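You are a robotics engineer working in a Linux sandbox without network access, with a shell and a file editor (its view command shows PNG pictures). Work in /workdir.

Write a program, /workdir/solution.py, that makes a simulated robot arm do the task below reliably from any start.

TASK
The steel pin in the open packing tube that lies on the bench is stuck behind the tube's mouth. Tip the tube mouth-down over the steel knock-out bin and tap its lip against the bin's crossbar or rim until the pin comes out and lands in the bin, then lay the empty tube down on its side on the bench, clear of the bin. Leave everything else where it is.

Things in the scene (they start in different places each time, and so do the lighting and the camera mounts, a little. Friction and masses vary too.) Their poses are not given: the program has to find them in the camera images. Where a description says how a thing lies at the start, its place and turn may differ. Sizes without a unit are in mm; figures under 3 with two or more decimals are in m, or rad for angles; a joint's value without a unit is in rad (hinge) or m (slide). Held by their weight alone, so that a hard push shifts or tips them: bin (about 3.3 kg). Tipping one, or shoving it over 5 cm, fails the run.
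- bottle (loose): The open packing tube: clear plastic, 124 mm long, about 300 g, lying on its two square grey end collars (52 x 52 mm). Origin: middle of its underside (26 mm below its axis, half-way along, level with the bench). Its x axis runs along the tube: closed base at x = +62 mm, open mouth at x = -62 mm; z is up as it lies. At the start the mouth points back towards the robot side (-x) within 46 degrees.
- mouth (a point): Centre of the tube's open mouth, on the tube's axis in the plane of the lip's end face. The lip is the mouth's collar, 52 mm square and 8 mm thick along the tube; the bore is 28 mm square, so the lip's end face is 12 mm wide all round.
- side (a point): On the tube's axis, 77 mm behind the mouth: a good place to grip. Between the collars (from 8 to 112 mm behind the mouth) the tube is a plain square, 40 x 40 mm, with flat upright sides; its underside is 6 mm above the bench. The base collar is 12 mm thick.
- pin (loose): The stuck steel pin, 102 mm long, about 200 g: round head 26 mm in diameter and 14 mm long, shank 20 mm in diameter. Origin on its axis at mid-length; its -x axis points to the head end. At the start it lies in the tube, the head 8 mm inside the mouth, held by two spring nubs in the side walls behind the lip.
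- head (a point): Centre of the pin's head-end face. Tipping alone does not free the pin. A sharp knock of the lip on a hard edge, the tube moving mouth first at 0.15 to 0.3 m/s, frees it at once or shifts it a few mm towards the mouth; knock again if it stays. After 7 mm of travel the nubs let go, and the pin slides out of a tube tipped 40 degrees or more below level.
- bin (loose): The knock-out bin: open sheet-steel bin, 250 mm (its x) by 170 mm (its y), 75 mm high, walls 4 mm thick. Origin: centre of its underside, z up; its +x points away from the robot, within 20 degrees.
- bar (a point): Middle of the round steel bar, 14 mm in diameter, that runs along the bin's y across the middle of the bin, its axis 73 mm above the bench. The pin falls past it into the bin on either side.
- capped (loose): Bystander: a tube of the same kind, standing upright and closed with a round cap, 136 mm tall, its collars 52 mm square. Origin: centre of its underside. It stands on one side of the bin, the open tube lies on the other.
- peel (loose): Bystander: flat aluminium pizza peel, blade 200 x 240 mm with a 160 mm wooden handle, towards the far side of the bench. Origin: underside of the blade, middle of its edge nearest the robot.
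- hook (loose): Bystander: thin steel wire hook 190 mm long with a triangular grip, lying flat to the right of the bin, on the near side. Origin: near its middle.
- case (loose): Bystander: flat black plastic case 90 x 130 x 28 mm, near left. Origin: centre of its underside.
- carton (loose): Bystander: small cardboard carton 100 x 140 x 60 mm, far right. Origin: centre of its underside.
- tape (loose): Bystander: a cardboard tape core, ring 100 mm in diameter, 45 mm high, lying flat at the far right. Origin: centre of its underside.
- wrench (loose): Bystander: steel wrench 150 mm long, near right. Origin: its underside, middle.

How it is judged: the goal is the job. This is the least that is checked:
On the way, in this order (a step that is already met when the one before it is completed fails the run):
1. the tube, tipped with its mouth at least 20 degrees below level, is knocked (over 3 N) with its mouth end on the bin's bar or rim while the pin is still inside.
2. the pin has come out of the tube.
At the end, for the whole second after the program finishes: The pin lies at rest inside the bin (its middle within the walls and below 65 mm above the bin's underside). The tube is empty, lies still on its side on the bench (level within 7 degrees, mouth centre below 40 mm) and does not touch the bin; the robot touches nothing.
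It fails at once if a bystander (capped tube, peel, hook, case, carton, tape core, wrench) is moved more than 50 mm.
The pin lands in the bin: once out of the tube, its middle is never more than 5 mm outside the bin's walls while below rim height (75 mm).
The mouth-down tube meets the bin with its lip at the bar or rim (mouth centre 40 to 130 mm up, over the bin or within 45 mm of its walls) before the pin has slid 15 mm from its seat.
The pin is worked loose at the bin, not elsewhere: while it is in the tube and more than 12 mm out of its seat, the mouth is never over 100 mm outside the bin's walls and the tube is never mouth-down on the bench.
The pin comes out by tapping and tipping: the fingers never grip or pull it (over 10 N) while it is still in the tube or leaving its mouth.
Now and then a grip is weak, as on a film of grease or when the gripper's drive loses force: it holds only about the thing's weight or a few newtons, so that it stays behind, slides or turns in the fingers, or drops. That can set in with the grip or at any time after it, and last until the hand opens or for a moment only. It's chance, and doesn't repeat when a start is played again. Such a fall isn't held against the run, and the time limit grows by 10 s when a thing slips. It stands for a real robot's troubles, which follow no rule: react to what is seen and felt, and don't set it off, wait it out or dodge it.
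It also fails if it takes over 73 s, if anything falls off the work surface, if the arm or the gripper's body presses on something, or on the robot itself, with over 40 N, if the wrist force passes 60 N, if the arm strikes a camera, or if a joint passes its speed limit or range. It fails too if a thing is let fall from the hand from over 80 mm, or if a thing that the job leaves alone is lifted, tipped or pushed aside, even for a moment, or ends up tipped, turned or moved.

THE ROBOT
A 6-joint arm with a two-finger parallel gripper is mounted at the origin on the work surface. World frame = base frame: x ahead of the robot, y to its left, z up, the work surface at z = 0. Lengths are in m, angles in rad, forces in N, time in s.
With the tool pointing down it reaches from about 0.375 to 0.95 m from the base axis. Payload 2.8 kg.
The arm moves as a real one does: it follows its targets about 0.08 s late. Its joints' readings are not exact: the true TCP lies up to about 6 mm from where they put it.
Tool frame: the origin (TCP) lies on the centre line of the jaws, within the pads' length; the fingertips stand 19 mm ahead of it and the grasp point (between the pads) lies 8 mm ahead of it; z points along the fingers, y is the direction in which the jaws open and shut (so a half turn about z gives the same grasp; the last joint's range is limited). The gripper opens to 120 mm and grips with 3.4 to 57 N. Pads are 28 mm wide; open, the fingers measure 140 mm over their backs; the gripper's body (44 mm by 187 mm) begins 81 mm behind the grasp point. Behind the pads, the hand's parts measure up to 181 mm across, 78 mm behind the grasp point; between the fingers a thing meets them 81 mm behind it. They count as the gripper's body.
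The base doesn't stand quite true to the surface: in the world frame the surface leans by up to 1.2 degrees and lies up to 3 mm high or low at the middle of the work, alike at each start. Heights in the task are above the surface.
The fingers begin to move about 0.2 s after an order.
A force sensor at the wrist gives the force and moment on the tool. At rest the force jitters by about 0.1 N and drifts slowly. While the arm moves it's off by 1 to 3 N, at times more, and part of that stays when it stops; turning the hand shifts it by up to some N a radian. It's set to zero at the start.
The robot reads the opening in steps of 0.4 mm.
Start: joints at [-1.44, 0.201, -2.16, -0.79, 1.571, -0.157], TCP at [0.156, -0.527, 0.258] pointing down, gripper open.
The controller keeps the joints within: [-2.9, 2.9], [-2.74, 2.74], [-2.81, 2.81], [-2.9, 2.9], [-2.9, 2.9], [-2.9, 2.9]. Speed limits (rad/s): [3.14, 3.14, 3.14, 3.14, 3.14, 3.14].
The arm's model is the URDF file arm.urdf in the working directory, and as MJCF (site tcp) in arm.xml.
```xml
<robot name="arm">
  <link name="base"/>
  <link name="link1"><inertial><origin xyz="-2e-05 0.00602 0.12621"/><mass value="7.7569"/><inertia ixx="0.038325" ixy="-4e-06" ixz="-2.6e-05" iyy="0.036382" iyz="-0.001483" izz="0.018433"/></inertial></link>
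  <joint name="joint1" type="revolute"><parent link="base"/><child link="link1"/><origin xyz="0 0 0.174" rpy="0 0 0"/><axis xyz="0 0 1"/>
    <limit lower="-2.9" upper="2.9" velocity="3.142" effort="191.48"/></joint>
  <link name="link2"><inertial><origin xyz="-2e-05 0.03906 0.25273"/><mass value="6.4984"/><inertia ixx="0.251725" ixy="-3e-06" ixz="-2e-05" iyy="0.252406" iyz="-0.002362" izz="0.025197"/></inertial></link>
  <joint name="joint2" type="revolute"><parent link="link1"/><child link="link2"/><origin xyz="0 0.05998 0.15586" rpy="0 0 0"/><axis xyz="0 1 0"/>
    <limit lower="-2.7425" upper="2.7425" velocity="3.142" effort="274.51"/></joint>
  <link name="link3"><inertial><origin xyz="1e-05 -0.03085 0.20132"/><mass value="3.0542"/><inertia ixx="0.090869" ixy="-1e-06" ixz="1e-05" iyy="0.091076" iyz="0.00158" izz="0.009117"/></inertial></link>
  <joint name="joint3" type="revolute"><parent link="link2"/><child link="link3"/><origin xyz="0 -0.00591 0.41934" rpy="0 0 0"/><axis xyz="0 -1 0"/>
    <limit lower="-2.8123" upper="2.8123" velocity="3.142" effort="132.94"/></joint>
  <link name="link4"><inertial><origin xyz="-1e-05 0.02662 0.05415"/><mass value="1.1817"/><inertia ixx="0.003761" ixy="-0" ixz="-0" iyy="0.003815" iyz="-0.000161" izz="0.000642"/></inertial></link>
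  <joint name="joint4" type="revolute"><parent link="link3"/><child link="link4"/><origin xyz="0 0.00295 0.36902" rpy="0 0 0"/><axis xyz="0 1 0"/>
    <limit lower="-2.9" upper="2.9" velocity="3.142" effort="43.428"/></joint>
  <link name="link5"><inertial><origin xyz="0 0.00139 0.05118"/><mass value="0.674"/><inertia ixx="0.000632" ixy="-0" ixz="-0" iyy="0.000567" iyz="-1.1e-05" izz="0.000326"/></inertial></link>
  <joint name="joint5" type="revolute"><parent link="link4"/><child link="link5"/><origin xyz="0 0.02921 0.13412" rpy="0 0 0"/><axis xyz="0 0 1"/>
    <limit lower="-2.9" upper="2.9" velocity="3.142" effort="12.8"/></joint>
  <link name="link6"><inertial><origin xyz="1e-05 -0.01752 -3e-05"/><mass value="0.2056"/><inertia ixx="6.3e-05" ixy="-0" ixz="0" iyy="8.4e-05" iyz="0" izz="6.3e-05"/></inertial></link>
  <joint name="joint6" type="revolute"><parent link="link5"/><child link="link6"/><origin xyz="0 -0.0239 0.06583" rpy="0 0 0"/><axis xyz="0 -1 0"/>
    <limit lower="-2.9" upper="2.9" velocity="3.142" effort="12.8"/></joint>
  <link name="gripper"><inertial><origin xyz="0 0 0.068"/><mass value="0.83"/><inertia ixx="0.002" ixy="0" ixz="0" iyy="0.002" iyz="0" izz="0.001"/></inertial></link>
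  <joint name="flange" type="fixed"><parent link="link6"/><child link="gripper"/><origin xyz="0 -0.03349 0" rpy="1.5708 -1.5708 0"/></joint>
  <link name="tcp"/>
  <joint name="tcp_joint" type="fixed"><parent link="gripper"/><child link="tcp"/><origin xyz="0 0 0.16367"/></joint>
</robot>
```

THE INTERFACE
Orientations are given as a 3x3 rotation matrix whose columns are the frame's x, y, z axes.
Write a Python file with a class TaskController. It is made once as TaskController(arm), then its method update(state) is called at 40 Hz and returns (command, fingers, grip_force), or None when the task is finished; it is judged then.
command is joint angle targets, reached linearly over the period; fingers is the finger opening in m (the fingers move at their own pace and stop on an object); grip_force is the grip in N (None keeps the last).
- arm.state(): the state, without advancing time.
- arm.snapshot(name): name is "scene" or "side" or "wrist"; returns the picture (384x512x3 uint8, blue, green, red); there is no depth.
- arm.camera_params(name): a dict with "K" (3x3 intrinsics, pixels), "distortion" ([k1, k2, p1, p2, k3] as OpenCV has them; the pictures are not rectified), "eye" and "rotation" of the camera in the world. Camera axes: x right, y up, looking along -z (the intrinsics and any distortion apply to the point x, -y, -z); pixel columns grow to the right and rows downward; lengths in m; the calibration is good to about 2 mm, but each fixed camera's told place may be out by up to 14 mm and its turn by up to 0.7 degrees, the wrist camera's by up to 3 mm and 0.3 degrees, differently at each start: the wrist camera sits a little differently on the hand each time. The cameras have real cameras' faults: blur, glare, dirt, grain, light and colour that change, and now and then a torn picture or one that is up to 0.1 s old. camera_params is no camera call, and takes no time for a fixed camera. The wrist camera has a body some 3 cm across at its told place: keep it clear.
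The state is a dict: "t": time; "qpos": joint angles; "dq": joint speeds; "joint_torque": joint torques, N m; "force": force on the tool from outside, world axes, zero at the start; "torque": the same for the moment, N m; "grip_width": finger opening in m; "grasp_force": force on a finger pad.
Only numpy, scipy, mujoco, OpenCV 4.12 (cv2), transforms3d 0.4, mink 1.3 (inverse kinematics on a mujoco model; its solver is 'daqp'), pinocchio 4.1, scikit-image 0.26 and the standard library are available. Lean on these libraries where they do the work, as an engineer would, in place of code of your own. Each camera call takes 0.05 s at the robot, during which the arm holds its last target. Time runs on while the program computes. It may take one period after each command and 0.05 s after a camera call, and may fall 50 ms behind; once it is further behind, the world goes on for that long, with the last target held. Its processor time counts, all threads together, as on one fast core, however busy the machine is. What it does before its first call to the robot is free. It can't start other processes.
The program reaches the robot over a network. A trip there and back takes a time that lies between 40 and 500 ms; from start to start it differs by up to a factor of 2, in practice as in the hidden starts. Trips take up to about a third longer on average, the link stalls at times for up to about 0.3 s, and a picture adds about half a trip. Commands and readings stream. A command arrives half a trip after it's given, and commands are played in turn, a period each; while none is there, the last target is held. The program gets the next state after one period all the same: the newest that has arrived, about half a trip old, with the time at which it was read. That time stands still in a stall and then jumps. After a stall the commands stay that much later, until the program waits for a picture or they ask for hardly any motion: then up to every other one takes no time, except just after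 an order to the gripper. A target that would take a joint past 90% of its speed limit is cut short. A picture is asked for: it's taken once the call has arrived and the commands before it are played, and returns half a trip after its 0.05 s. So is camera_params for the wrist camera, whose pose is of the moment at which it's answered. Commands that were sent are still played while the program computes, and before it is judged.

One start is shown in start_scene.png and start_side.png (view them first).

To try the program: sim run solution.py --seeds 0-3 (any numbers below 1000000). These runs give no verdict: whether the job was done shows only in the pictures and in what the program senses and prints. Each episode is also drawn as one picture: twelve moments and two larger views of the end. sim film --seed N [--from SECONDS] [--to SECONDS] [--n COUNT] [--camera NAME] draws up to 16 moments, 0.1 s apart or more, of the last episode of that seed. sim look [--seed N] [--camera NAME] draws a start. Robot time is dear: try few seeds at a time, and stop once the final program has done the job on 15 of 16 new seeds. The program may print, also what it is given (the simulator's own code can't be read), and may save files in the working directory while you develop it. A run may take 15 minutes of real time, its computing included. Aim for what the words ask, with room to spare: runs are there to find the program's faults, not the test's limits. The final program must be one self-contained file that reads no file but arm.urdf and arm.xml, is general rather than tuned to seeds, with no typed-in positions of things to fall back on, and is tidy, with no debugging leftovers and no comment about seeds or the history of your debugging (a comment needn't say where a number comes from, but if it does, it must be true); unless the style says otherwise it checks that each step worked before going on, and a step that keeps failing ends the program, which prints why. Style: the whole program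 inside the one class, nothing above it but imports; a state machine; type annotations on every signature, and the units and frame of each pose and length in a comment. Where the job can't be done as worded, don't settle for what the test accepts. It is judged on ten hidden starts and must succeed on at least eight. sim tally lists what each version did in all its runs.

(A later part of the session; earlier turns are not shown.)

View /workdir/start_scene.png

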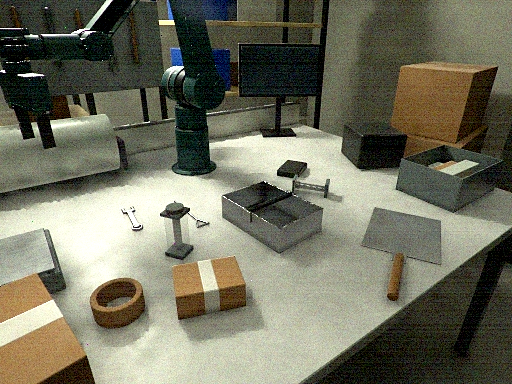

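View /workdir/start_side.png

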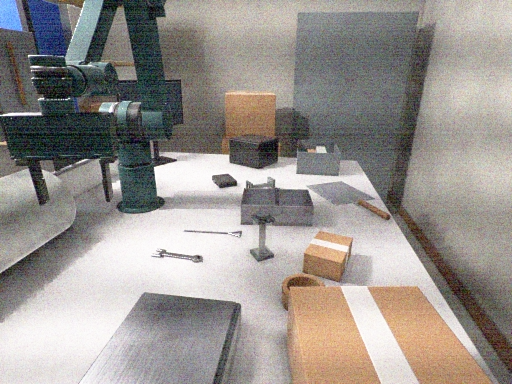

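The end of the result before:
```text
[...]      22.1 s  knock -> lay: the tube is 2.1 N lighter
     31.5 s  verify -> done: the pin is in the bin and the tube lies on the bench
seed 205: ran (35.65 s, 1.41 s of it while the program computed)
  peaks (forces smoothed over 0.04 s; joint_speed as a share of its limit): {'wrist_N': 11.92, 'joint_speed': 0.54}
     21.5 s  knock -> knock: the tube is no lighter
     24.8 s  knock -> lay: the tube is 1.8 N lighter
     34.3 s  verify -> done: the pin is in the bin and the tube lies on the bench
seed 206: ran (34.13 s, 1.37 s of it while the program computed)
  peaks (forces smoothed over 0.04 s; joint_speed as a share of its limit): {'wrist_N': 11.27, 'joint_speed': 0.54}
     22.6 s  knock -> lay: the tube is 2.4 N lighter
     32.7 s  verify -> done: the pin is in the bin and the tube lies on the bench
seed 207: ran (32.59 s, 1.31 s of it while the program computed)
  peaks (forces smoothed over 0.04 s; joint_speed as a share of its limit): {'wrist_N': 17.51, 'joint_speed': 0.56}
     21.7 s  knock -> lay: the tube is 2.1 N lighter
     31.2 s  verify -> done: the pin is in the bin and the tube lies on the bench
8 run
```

```bash
cd /workdir; sim run solution.py --seeds 208-215 | grep -v "printed:\|drawn"; python -c "
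import cv2,numpy as np,glob
def last(s): return sorted(glob.glob(f'pics/film_*_{s}.png'))[-1]
ims=[]
for s in range(200,216):
    im=cv2.imread(last(s))[675:1000,50:550].copy(); cv2.putText(im,str(s),(5,315),0,.7,(0,255,255),2); ims.append(im)
cv2.imwrite('m.png',np.vstack([np.hstack(ims[i:i+4]) for i in range(0,16,4)]))
# first and last scene frames, to see whether bystanders moved
ims=[]
for s in range(200,216):
    im=cv2.imread(last(s)); a=im[:225,:300]; b=im[450:675,900:]; ims.append(np.hstack([a,b])[70:])
cv2.imwrite('m1.png',cv2.resize(np.vstack([np.hstack(ims[i:i+2]) for i in range(0,16,2)]),None,fx=1.5,fy=1.5))
"
```

View /workdir/m.png

View /workdir/m1.png

```text
seed 208: ran (36.7 s, 1.81 s of it while the program computed)
  peaks (forces smoothed over 0.04 s; joint_speed as a share of its limit): {'wrist_N': 28.13, 'joint_speed': 0.54}
     24.9 s  knock -> lay: the tube is 2.0 N lighter
     35.3 s  verify -> done: the pin is in the bin and the tube lies on the bench
seed 209: ran (33.62 s, 1.29 s of it while the program computed)
  peaks (forces smoothed over 0.04 s; joint_speed as a share of its limit): {'wrist_N': 11.86, 'joint_speed': 0.54}
     22.7 s  knock -> lay: the tube is 2.1 N lighter
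     32.3 s  verify -> done: the pin is in the bin and the tube lies on the bench
seed 210: ran (37.25 s, 1.4 s of it while the program computed)
  peaks (forces smoothed over 0.04 s; joint_speed as a share of its limit): {'wrist_N': 17.25, 'joint_speed': 0.54}
     24.6 s  knock -> lay: the tube is 1.6 N lighter
     35.8 s  verify -> done: the pin is in the bin and the tube lies on the bench
seed 211: ran (36.48 s, 1.35 s of it while the program computed)
  peaks (forces smoothed over 0.04 s; joint_speed as a share of its limit): {'wrist_N': 23.79, 'joint_speed': 0.56}
     21.9 s  knock -> knock: the tube is no lighter
     25.2 s  knock -> lay: the tube is 2.0 N lighter
     35.1 s  verify -> done: the pin is in the bin and the tube lies on the bench
seed 212: ran (34.81 s, 1.18 s of it while the program computed)
  peaks (forces smoothed over 0.04 s; joint_speed as a share of its limit): {'wrist_N': 15.44, 'joint_speed': 0.54}
     23.5 s  knock -> lay: the tube is 2.0 N lighter
     33.4 s  verify -> done: the pin is in the bin and the tube lies on the bench
seed 213: ran (33.17 s, 1.26 s of it while the program computed)
  peaks (forces smoothed over 0.04 s; joint_speed as a share of its limit): {'wrist_N': 18.5, 'joint_speed': 0.54}
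     22.1 s  knock -> lay: the tube is 2.4 N lighter
     31.8 s  verify -> done: the pin is in the bin and the tube lies on the bench
seed 214: ran (58.37 s, 5.12 s of it while the program computed)
  peaks (forces smoothed over 0.04 s; joint_speed as a share of its limit): {'wrist_N': 16.81, 'joint_speed': 0.54}
     14.1 s  lift -> find: the tube has left the fingers
     40.4 s  knock -> knock: the tube is no lighter
     45.6 s  knock -> lay: the tube is 2.1 N lighter
     57.0 s  verify -> done: the pin is in the bin and the tube lies on the bench
seed 215: ran (33.93 s, 1.34 s of it while the program computed)
  peaks (forces smoothed over 0.04 s; joint_speed as a share of its limit): {'wrist_N': 19.09, 'joint_speed': 0.57}
     22.8 s  knock -> lay: the tube is 2.0 N lighter
     32.5 s  verify -> done: the pin is in the bin and the tube lies on the bench
8 run
```

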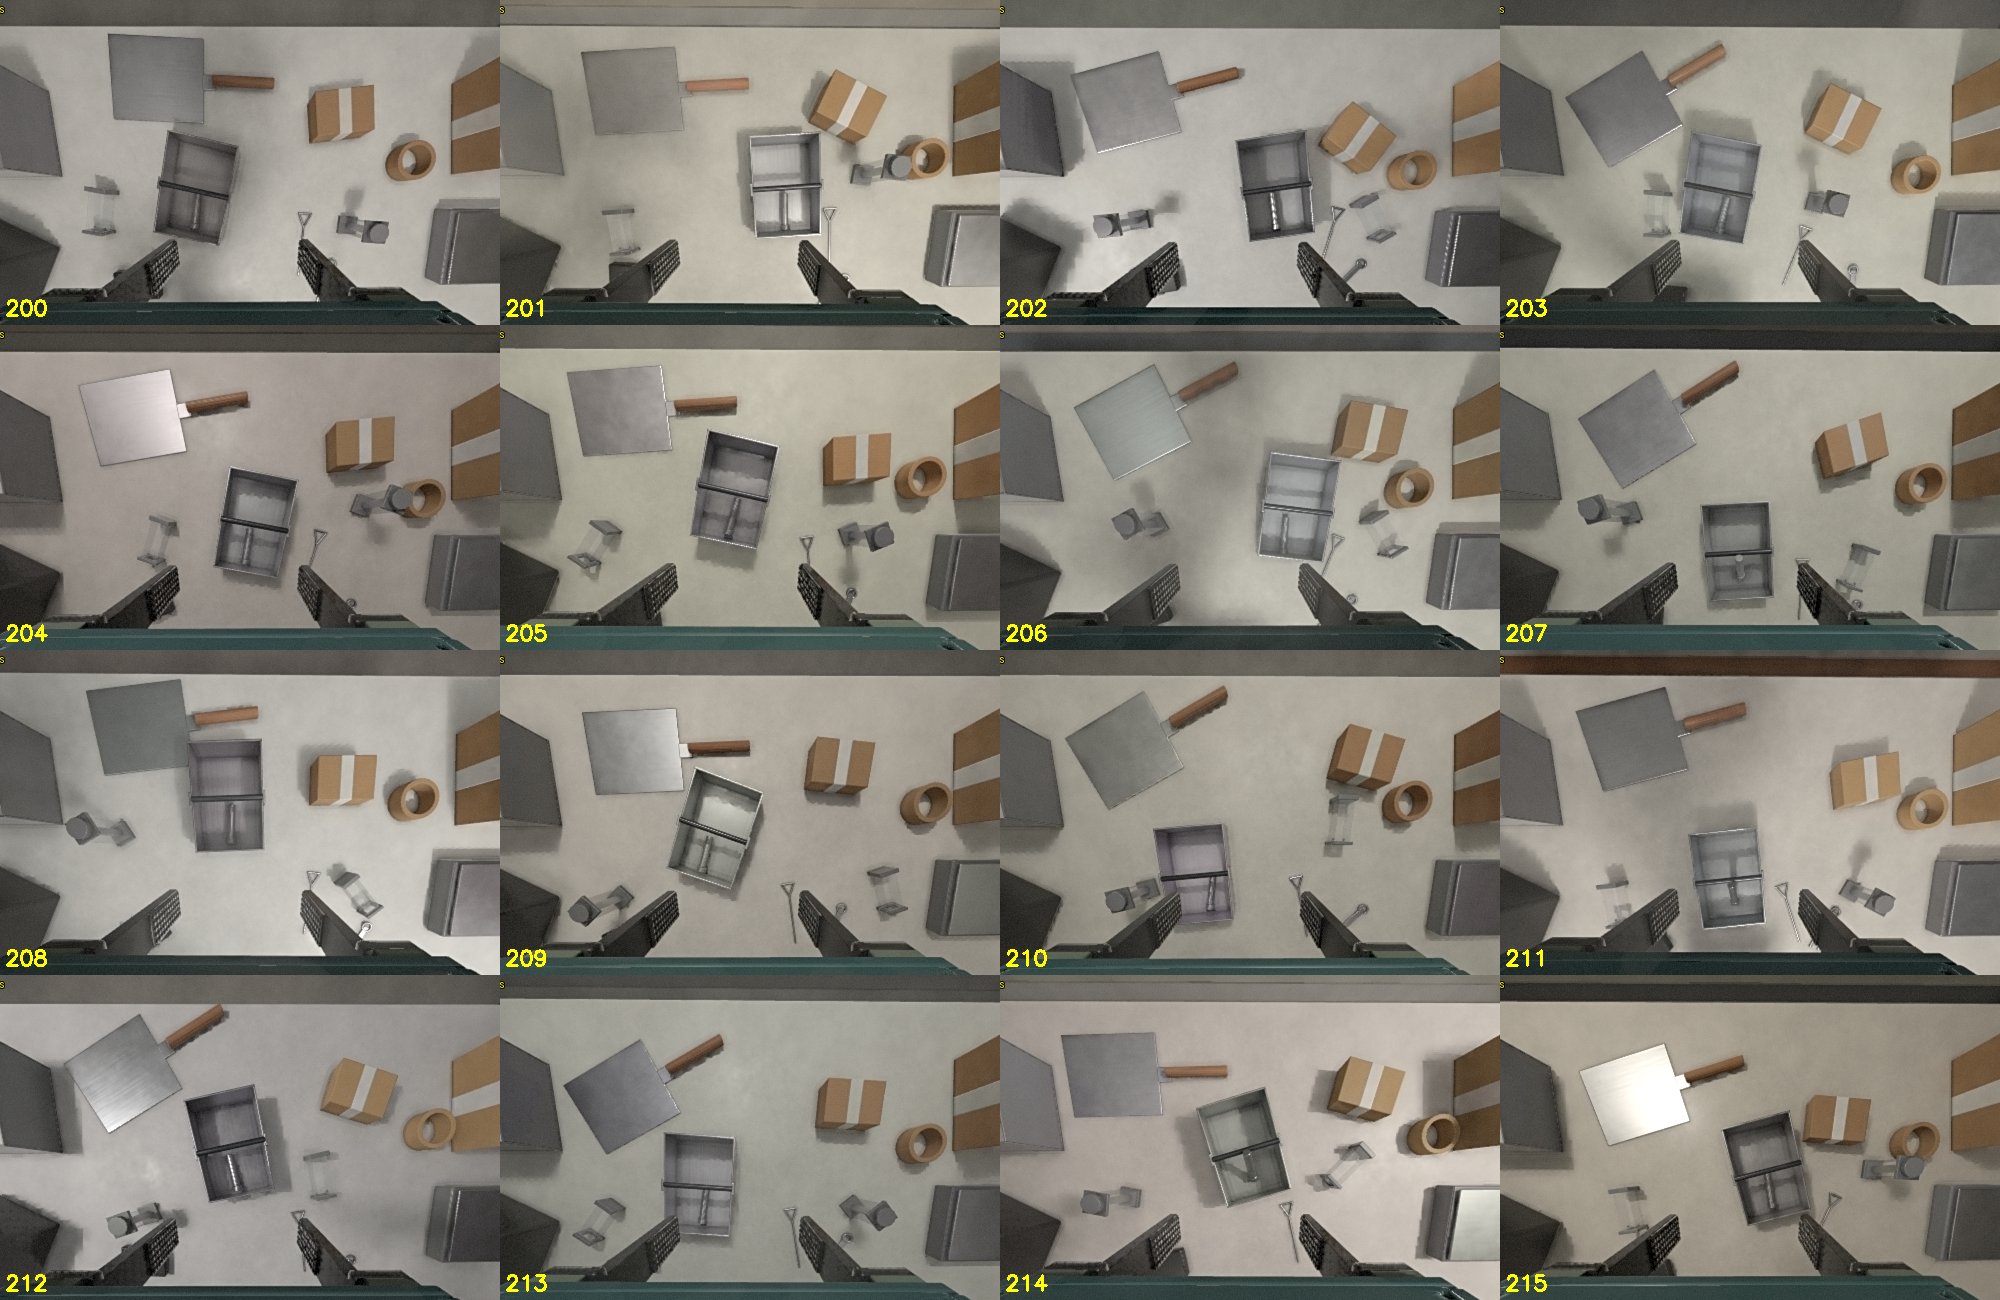

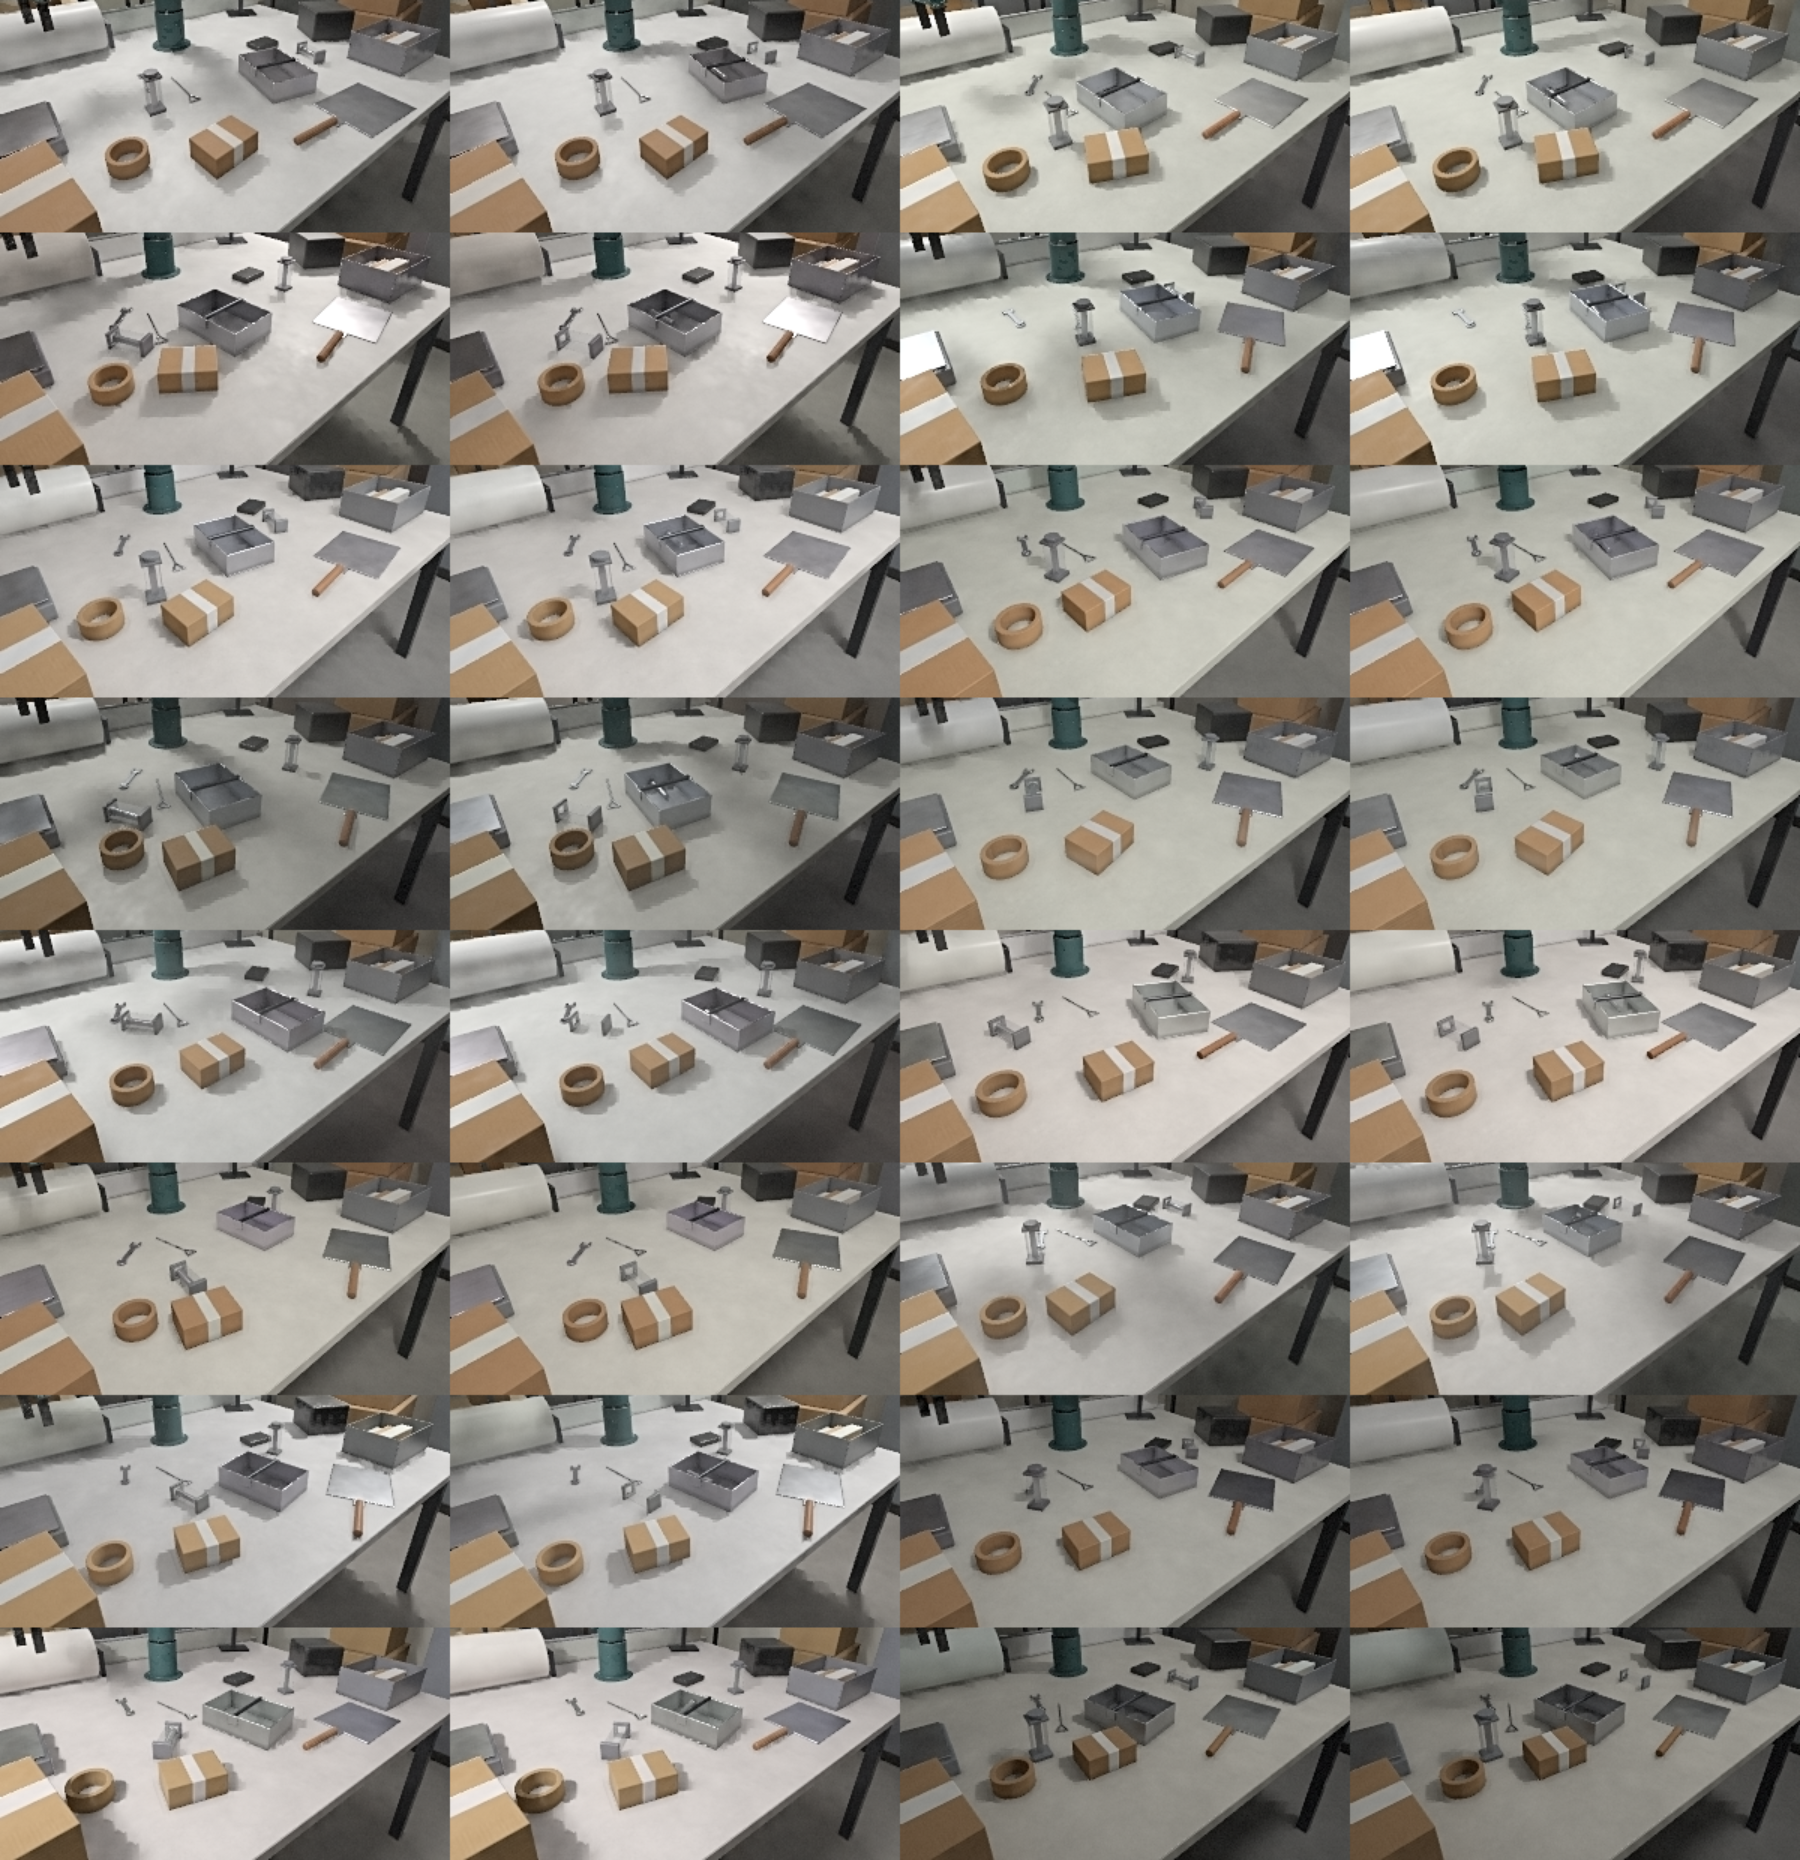

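```bash
cd /workdir; python - <<'E'
import ast,re
s=open('solution.py').read(); t=ast.parse(s)
print([type(n).__name__ for n in t.body])
for f in ast.walk(t):
    if isinstance(f,ast.FunctionDef):
        if f.returns is None or any(a.annotation is None for a in f.args.args if a.arg!='self'): print('unannotated',f.name)
        if len(re.findall(r'\b'+f.name+r'\b',s))<2: print('unused',f.name)
for n in set(re.findall(r'\b[A-Z][A-Z_]{2,}\b',s)):
    if s.count(n)<2: print('once',n)
print(re.findall(r'seed|print\(.*|open\(.*',s))
E
sim tally | tail -30; rm -f m*.png; sed -n '/motion and sensing/,$p' solution.py | head -110
```

```text
['Import', 'ImportFrom', 'Import', 'Import', 'Import', 'Import', 'ImportFrom', 'ClassDef']
unused __init__
once ZYX
once TCP
once BORDER_REPLICATE
['print(f"{self.state[\'t\']:5.1f} s  {self.phase} -> {phase}: {reason}")']
version 1, dev/p0.py: 1 runs, on seeds 1; peak wrist force 0 N, highest fall 0 mm, largest shift of a thing to be left alone 0 mm
version 2, dev/p1.py: 4 runs, on seeds 1-2,5-6; peak wrist force 8 N, highest fall 0 mm, largest shift of a thing to be left alone 0 mm
version 3, dev/cur.py: 2 runs, on seeds 1,6; peak wrist force 31 N, highest fall 61 mm, largest shift of a thing to be left alone 0 mm
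version 4, dev/cur.py: 8 runs, on seeds 10-17; peak wrist force 33 N, highest fall 50 mm, largest shift of a thing to be left alone 4 mm
version 5, dev/cur.py: 8 runs, on seeds 20-27; peak wrist force 15 N, highest fall 84 mm, largest shift of a thing to be left alone 0 mm
version 6, dev/cur.py: 4 runs, on seeds 20-21,24,30; peak wrist force 36 N, highest fall 60 mm, largest shift of a thing to be left alone 3 mm
version 7, dev/cur.py: 4 runs, on seeds 21,31-33; peak wrist force 52 N, highest fall 75 mm, largest shift of a thing to be left alone 0 mm
version 8, dev/cur.py: 4 runs, on seeds 40-43; peak wrist force 19 N, highest fall 80 mm, largest shift of a thing to be left alone 0 mm
version 9, solution.py: 8 runs, on seeds 100-107; peak wrist force 31 N, highest fall 46 mm, largest shift of a thing to be left alone 0 mm
version 10, solution.py as it stands: 16 runs, on seeds 200-215; peak wrist force 28 N, highest fall 46 mm, largest shift of a thing to be left alone 0 mm
    # ------------------------------------------------------------------ motion and sensing

    def fk(self, q: Array) -> Array:
        """Tool pose at joint angles q (rad)."""
        self.robot.update(q)
        return self.robot.get_transform_frame_to_world("tcp", "site").as_matrix()

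    def ik(self, tool: Array) -> Array:
        """Joint angles (rad) for a tool pose, starting from the present targets."""
        self.robot.update(self.q)
        self.task.set_target(mink.SE3.from_matrix(tool))
        for _ in range(40):
            step = mink.solve_ik(self.robot, [self.task], 1.0, "daqp", damping=1e-5)
            size = np.abs(step).max()
            self.robot.integrate_inplace(step * 0.3 / max(size, 0.3), 1.0)
            if size < 1e-3:
                break
        return self.robot.q.copy()

    def ease(self, seconds: float) -> Array:
        """Minimum-jerk progress up to 1, one value per period; its peak rate is 1.875 / seconds."""
        count = int(np.ceil(seconds / self.PERIOD))
        u = np.arange(1, count + 1) / count
        return u ** 3 * (10 - 15 * u + 6 * u ** 2)

    def swing(self, tool: Array) -> Motion:
        """Joint-space move to a viewing pose of the tool, shifted outwards if the elbow would fold too far."""
        start, outward = self.q, self.unit(tool[:3, 3] * (1, 1, 0))
        for shift in np.arange(0, 0.15, 0.015):  # m
            end = self.ik(self.pose(shift * outward) @ tool)
            if abs(end[2]) < 2.6:
                break
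        for u in self.ease(max(0.8, 1.875 * np.abs(end - start).max() / 1.7)):
            self.q = start + u * (end - start)
            yield

    def move(self, tool: Array, speed: float = 0.45) -> Motion:
        """Straight move to a tool pose, at up to `speed` m/s, 1.5 m/s^2, 1.2 rad/s and about 1.6 rad/s in a joint."""
        start = self.fk(self.q)
        shift = tool[:3, 3] - start[:3, 3]
        turn = Rotation.from_matrix(tool[:3, :3] @ start[:3, :3].T).as_rotvec()
        length, travel = np.linalg.norm(shift), np.abs(self.ik(tool) - self.q).max()  # m, rad
        at_peak = max(length / speed, np.linalg.norm(turn) / 1.2, travel / 1.6)  # s
        for u in self.ease(max(0.1, 1.875 * at_peak, np.sqrt(5.8 * length / 1.5))):
            self.q = self.ik(self.pose(start[:3, 3] + u * shift,
                                       Rotation.from_rotvec(u * turn).as_matrix() @ start[:3, :3]))
            yield

    def guarded(self, motion: Iterator[None], limit: float) -> Generator[None, None, bool]:
        """Runs a motion; breaks it off and returns False if the wrist force changes by over `limit` N."""
        start = self.state["force"]
        for _ in motion:
            yield
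            if np.linalg.norm(self.state["force"] - start) > limit:
                return False
        return True

    def wait(self, seconds: float) -> Motion:
        """Holds the targets."""
        for _ in range(round(seconds / self.PERIOD)):
            yield

    def settle(self) -> Motion:
        """Waits until the readings show the arm at rest on its targets."""
        calm = 0
        for _ in self.wait(1.5):
            still = np.abs(self.state["qpos"] - self.q).max() < 0.005 and np.abs(self.state["dq"]).max() < 0.02
            calm = calm + 1 if still else 0
            if calm == 3:
                return
            yield

    def jaws(self, opening: float) -> Motion:
        """Orders an opening (m) and waits until the fingers have reached it or press on something."""
        self.fingers, stopped = opening, 0
        for _ in self.wait(2.5):
            yield
            force = self.state["grasp_force"] if opening < self.state["grip_width"] else 0.0
            stopped = stopped + 1 if force > 1.0 else 0
            if force > 0.8 * self.GRIP or stopped > 10 or abs(self.state["grip_width"] - opening) < 0.002:
                return

    def weigh(self) -> Generator[None, None, Array]:
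        """Mean wrist force (N) at rest, world axes."""
        yield from self.settle()
        readings = []
        for _ in self.wait(0.3):
            yield
            readings.append(self.state["force"])
        return np.mean(readings, axis=0)

    def look(self) -> Generator[None, None, View]:
        """Takes a wrist picture at rest."""
        yield from self.settle()
        picture = self.arm.snapshot("wrist")
        self.state = self.arm.state()
        return self.view(picture, self.fk(self.state["qpos"]), self.state["grip_width"])

    # ------------------------------------------------------------------ vision

    def view(self, picture: Array, tool: Array, opening: float) -> View:
        """Rectified grey picture, mask of what the hand (jaws `opening` m apart) leaves visible, and poses."""
        grey = cv2.cvtColor(picture, cv2.COLOR_BGR2GRAY).astype(np.float32)
        grey = cv2.remap(grey, *self.maps, cv2.INTER_LINEAR, borderMode=cv2.BORDER_REPLICATE)
        visible = cv2.remap(np.ones(picture.shape[:2], np.uint8), *self.maps, cv2.INTER_NEAREST)
        camera = tool @ self.mount
        view = {"grey": cv2.GaussianBlur(grey, (0, 0), 0.8) + 20, "tool": tool,
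                "eye": camera[:3, 3], "to_camera": np.linalg.inv(camera)}
        for box in self.hand_boxes(opening):
            corners = self.project(view, self.apply(tool, self.corners(box)))
```

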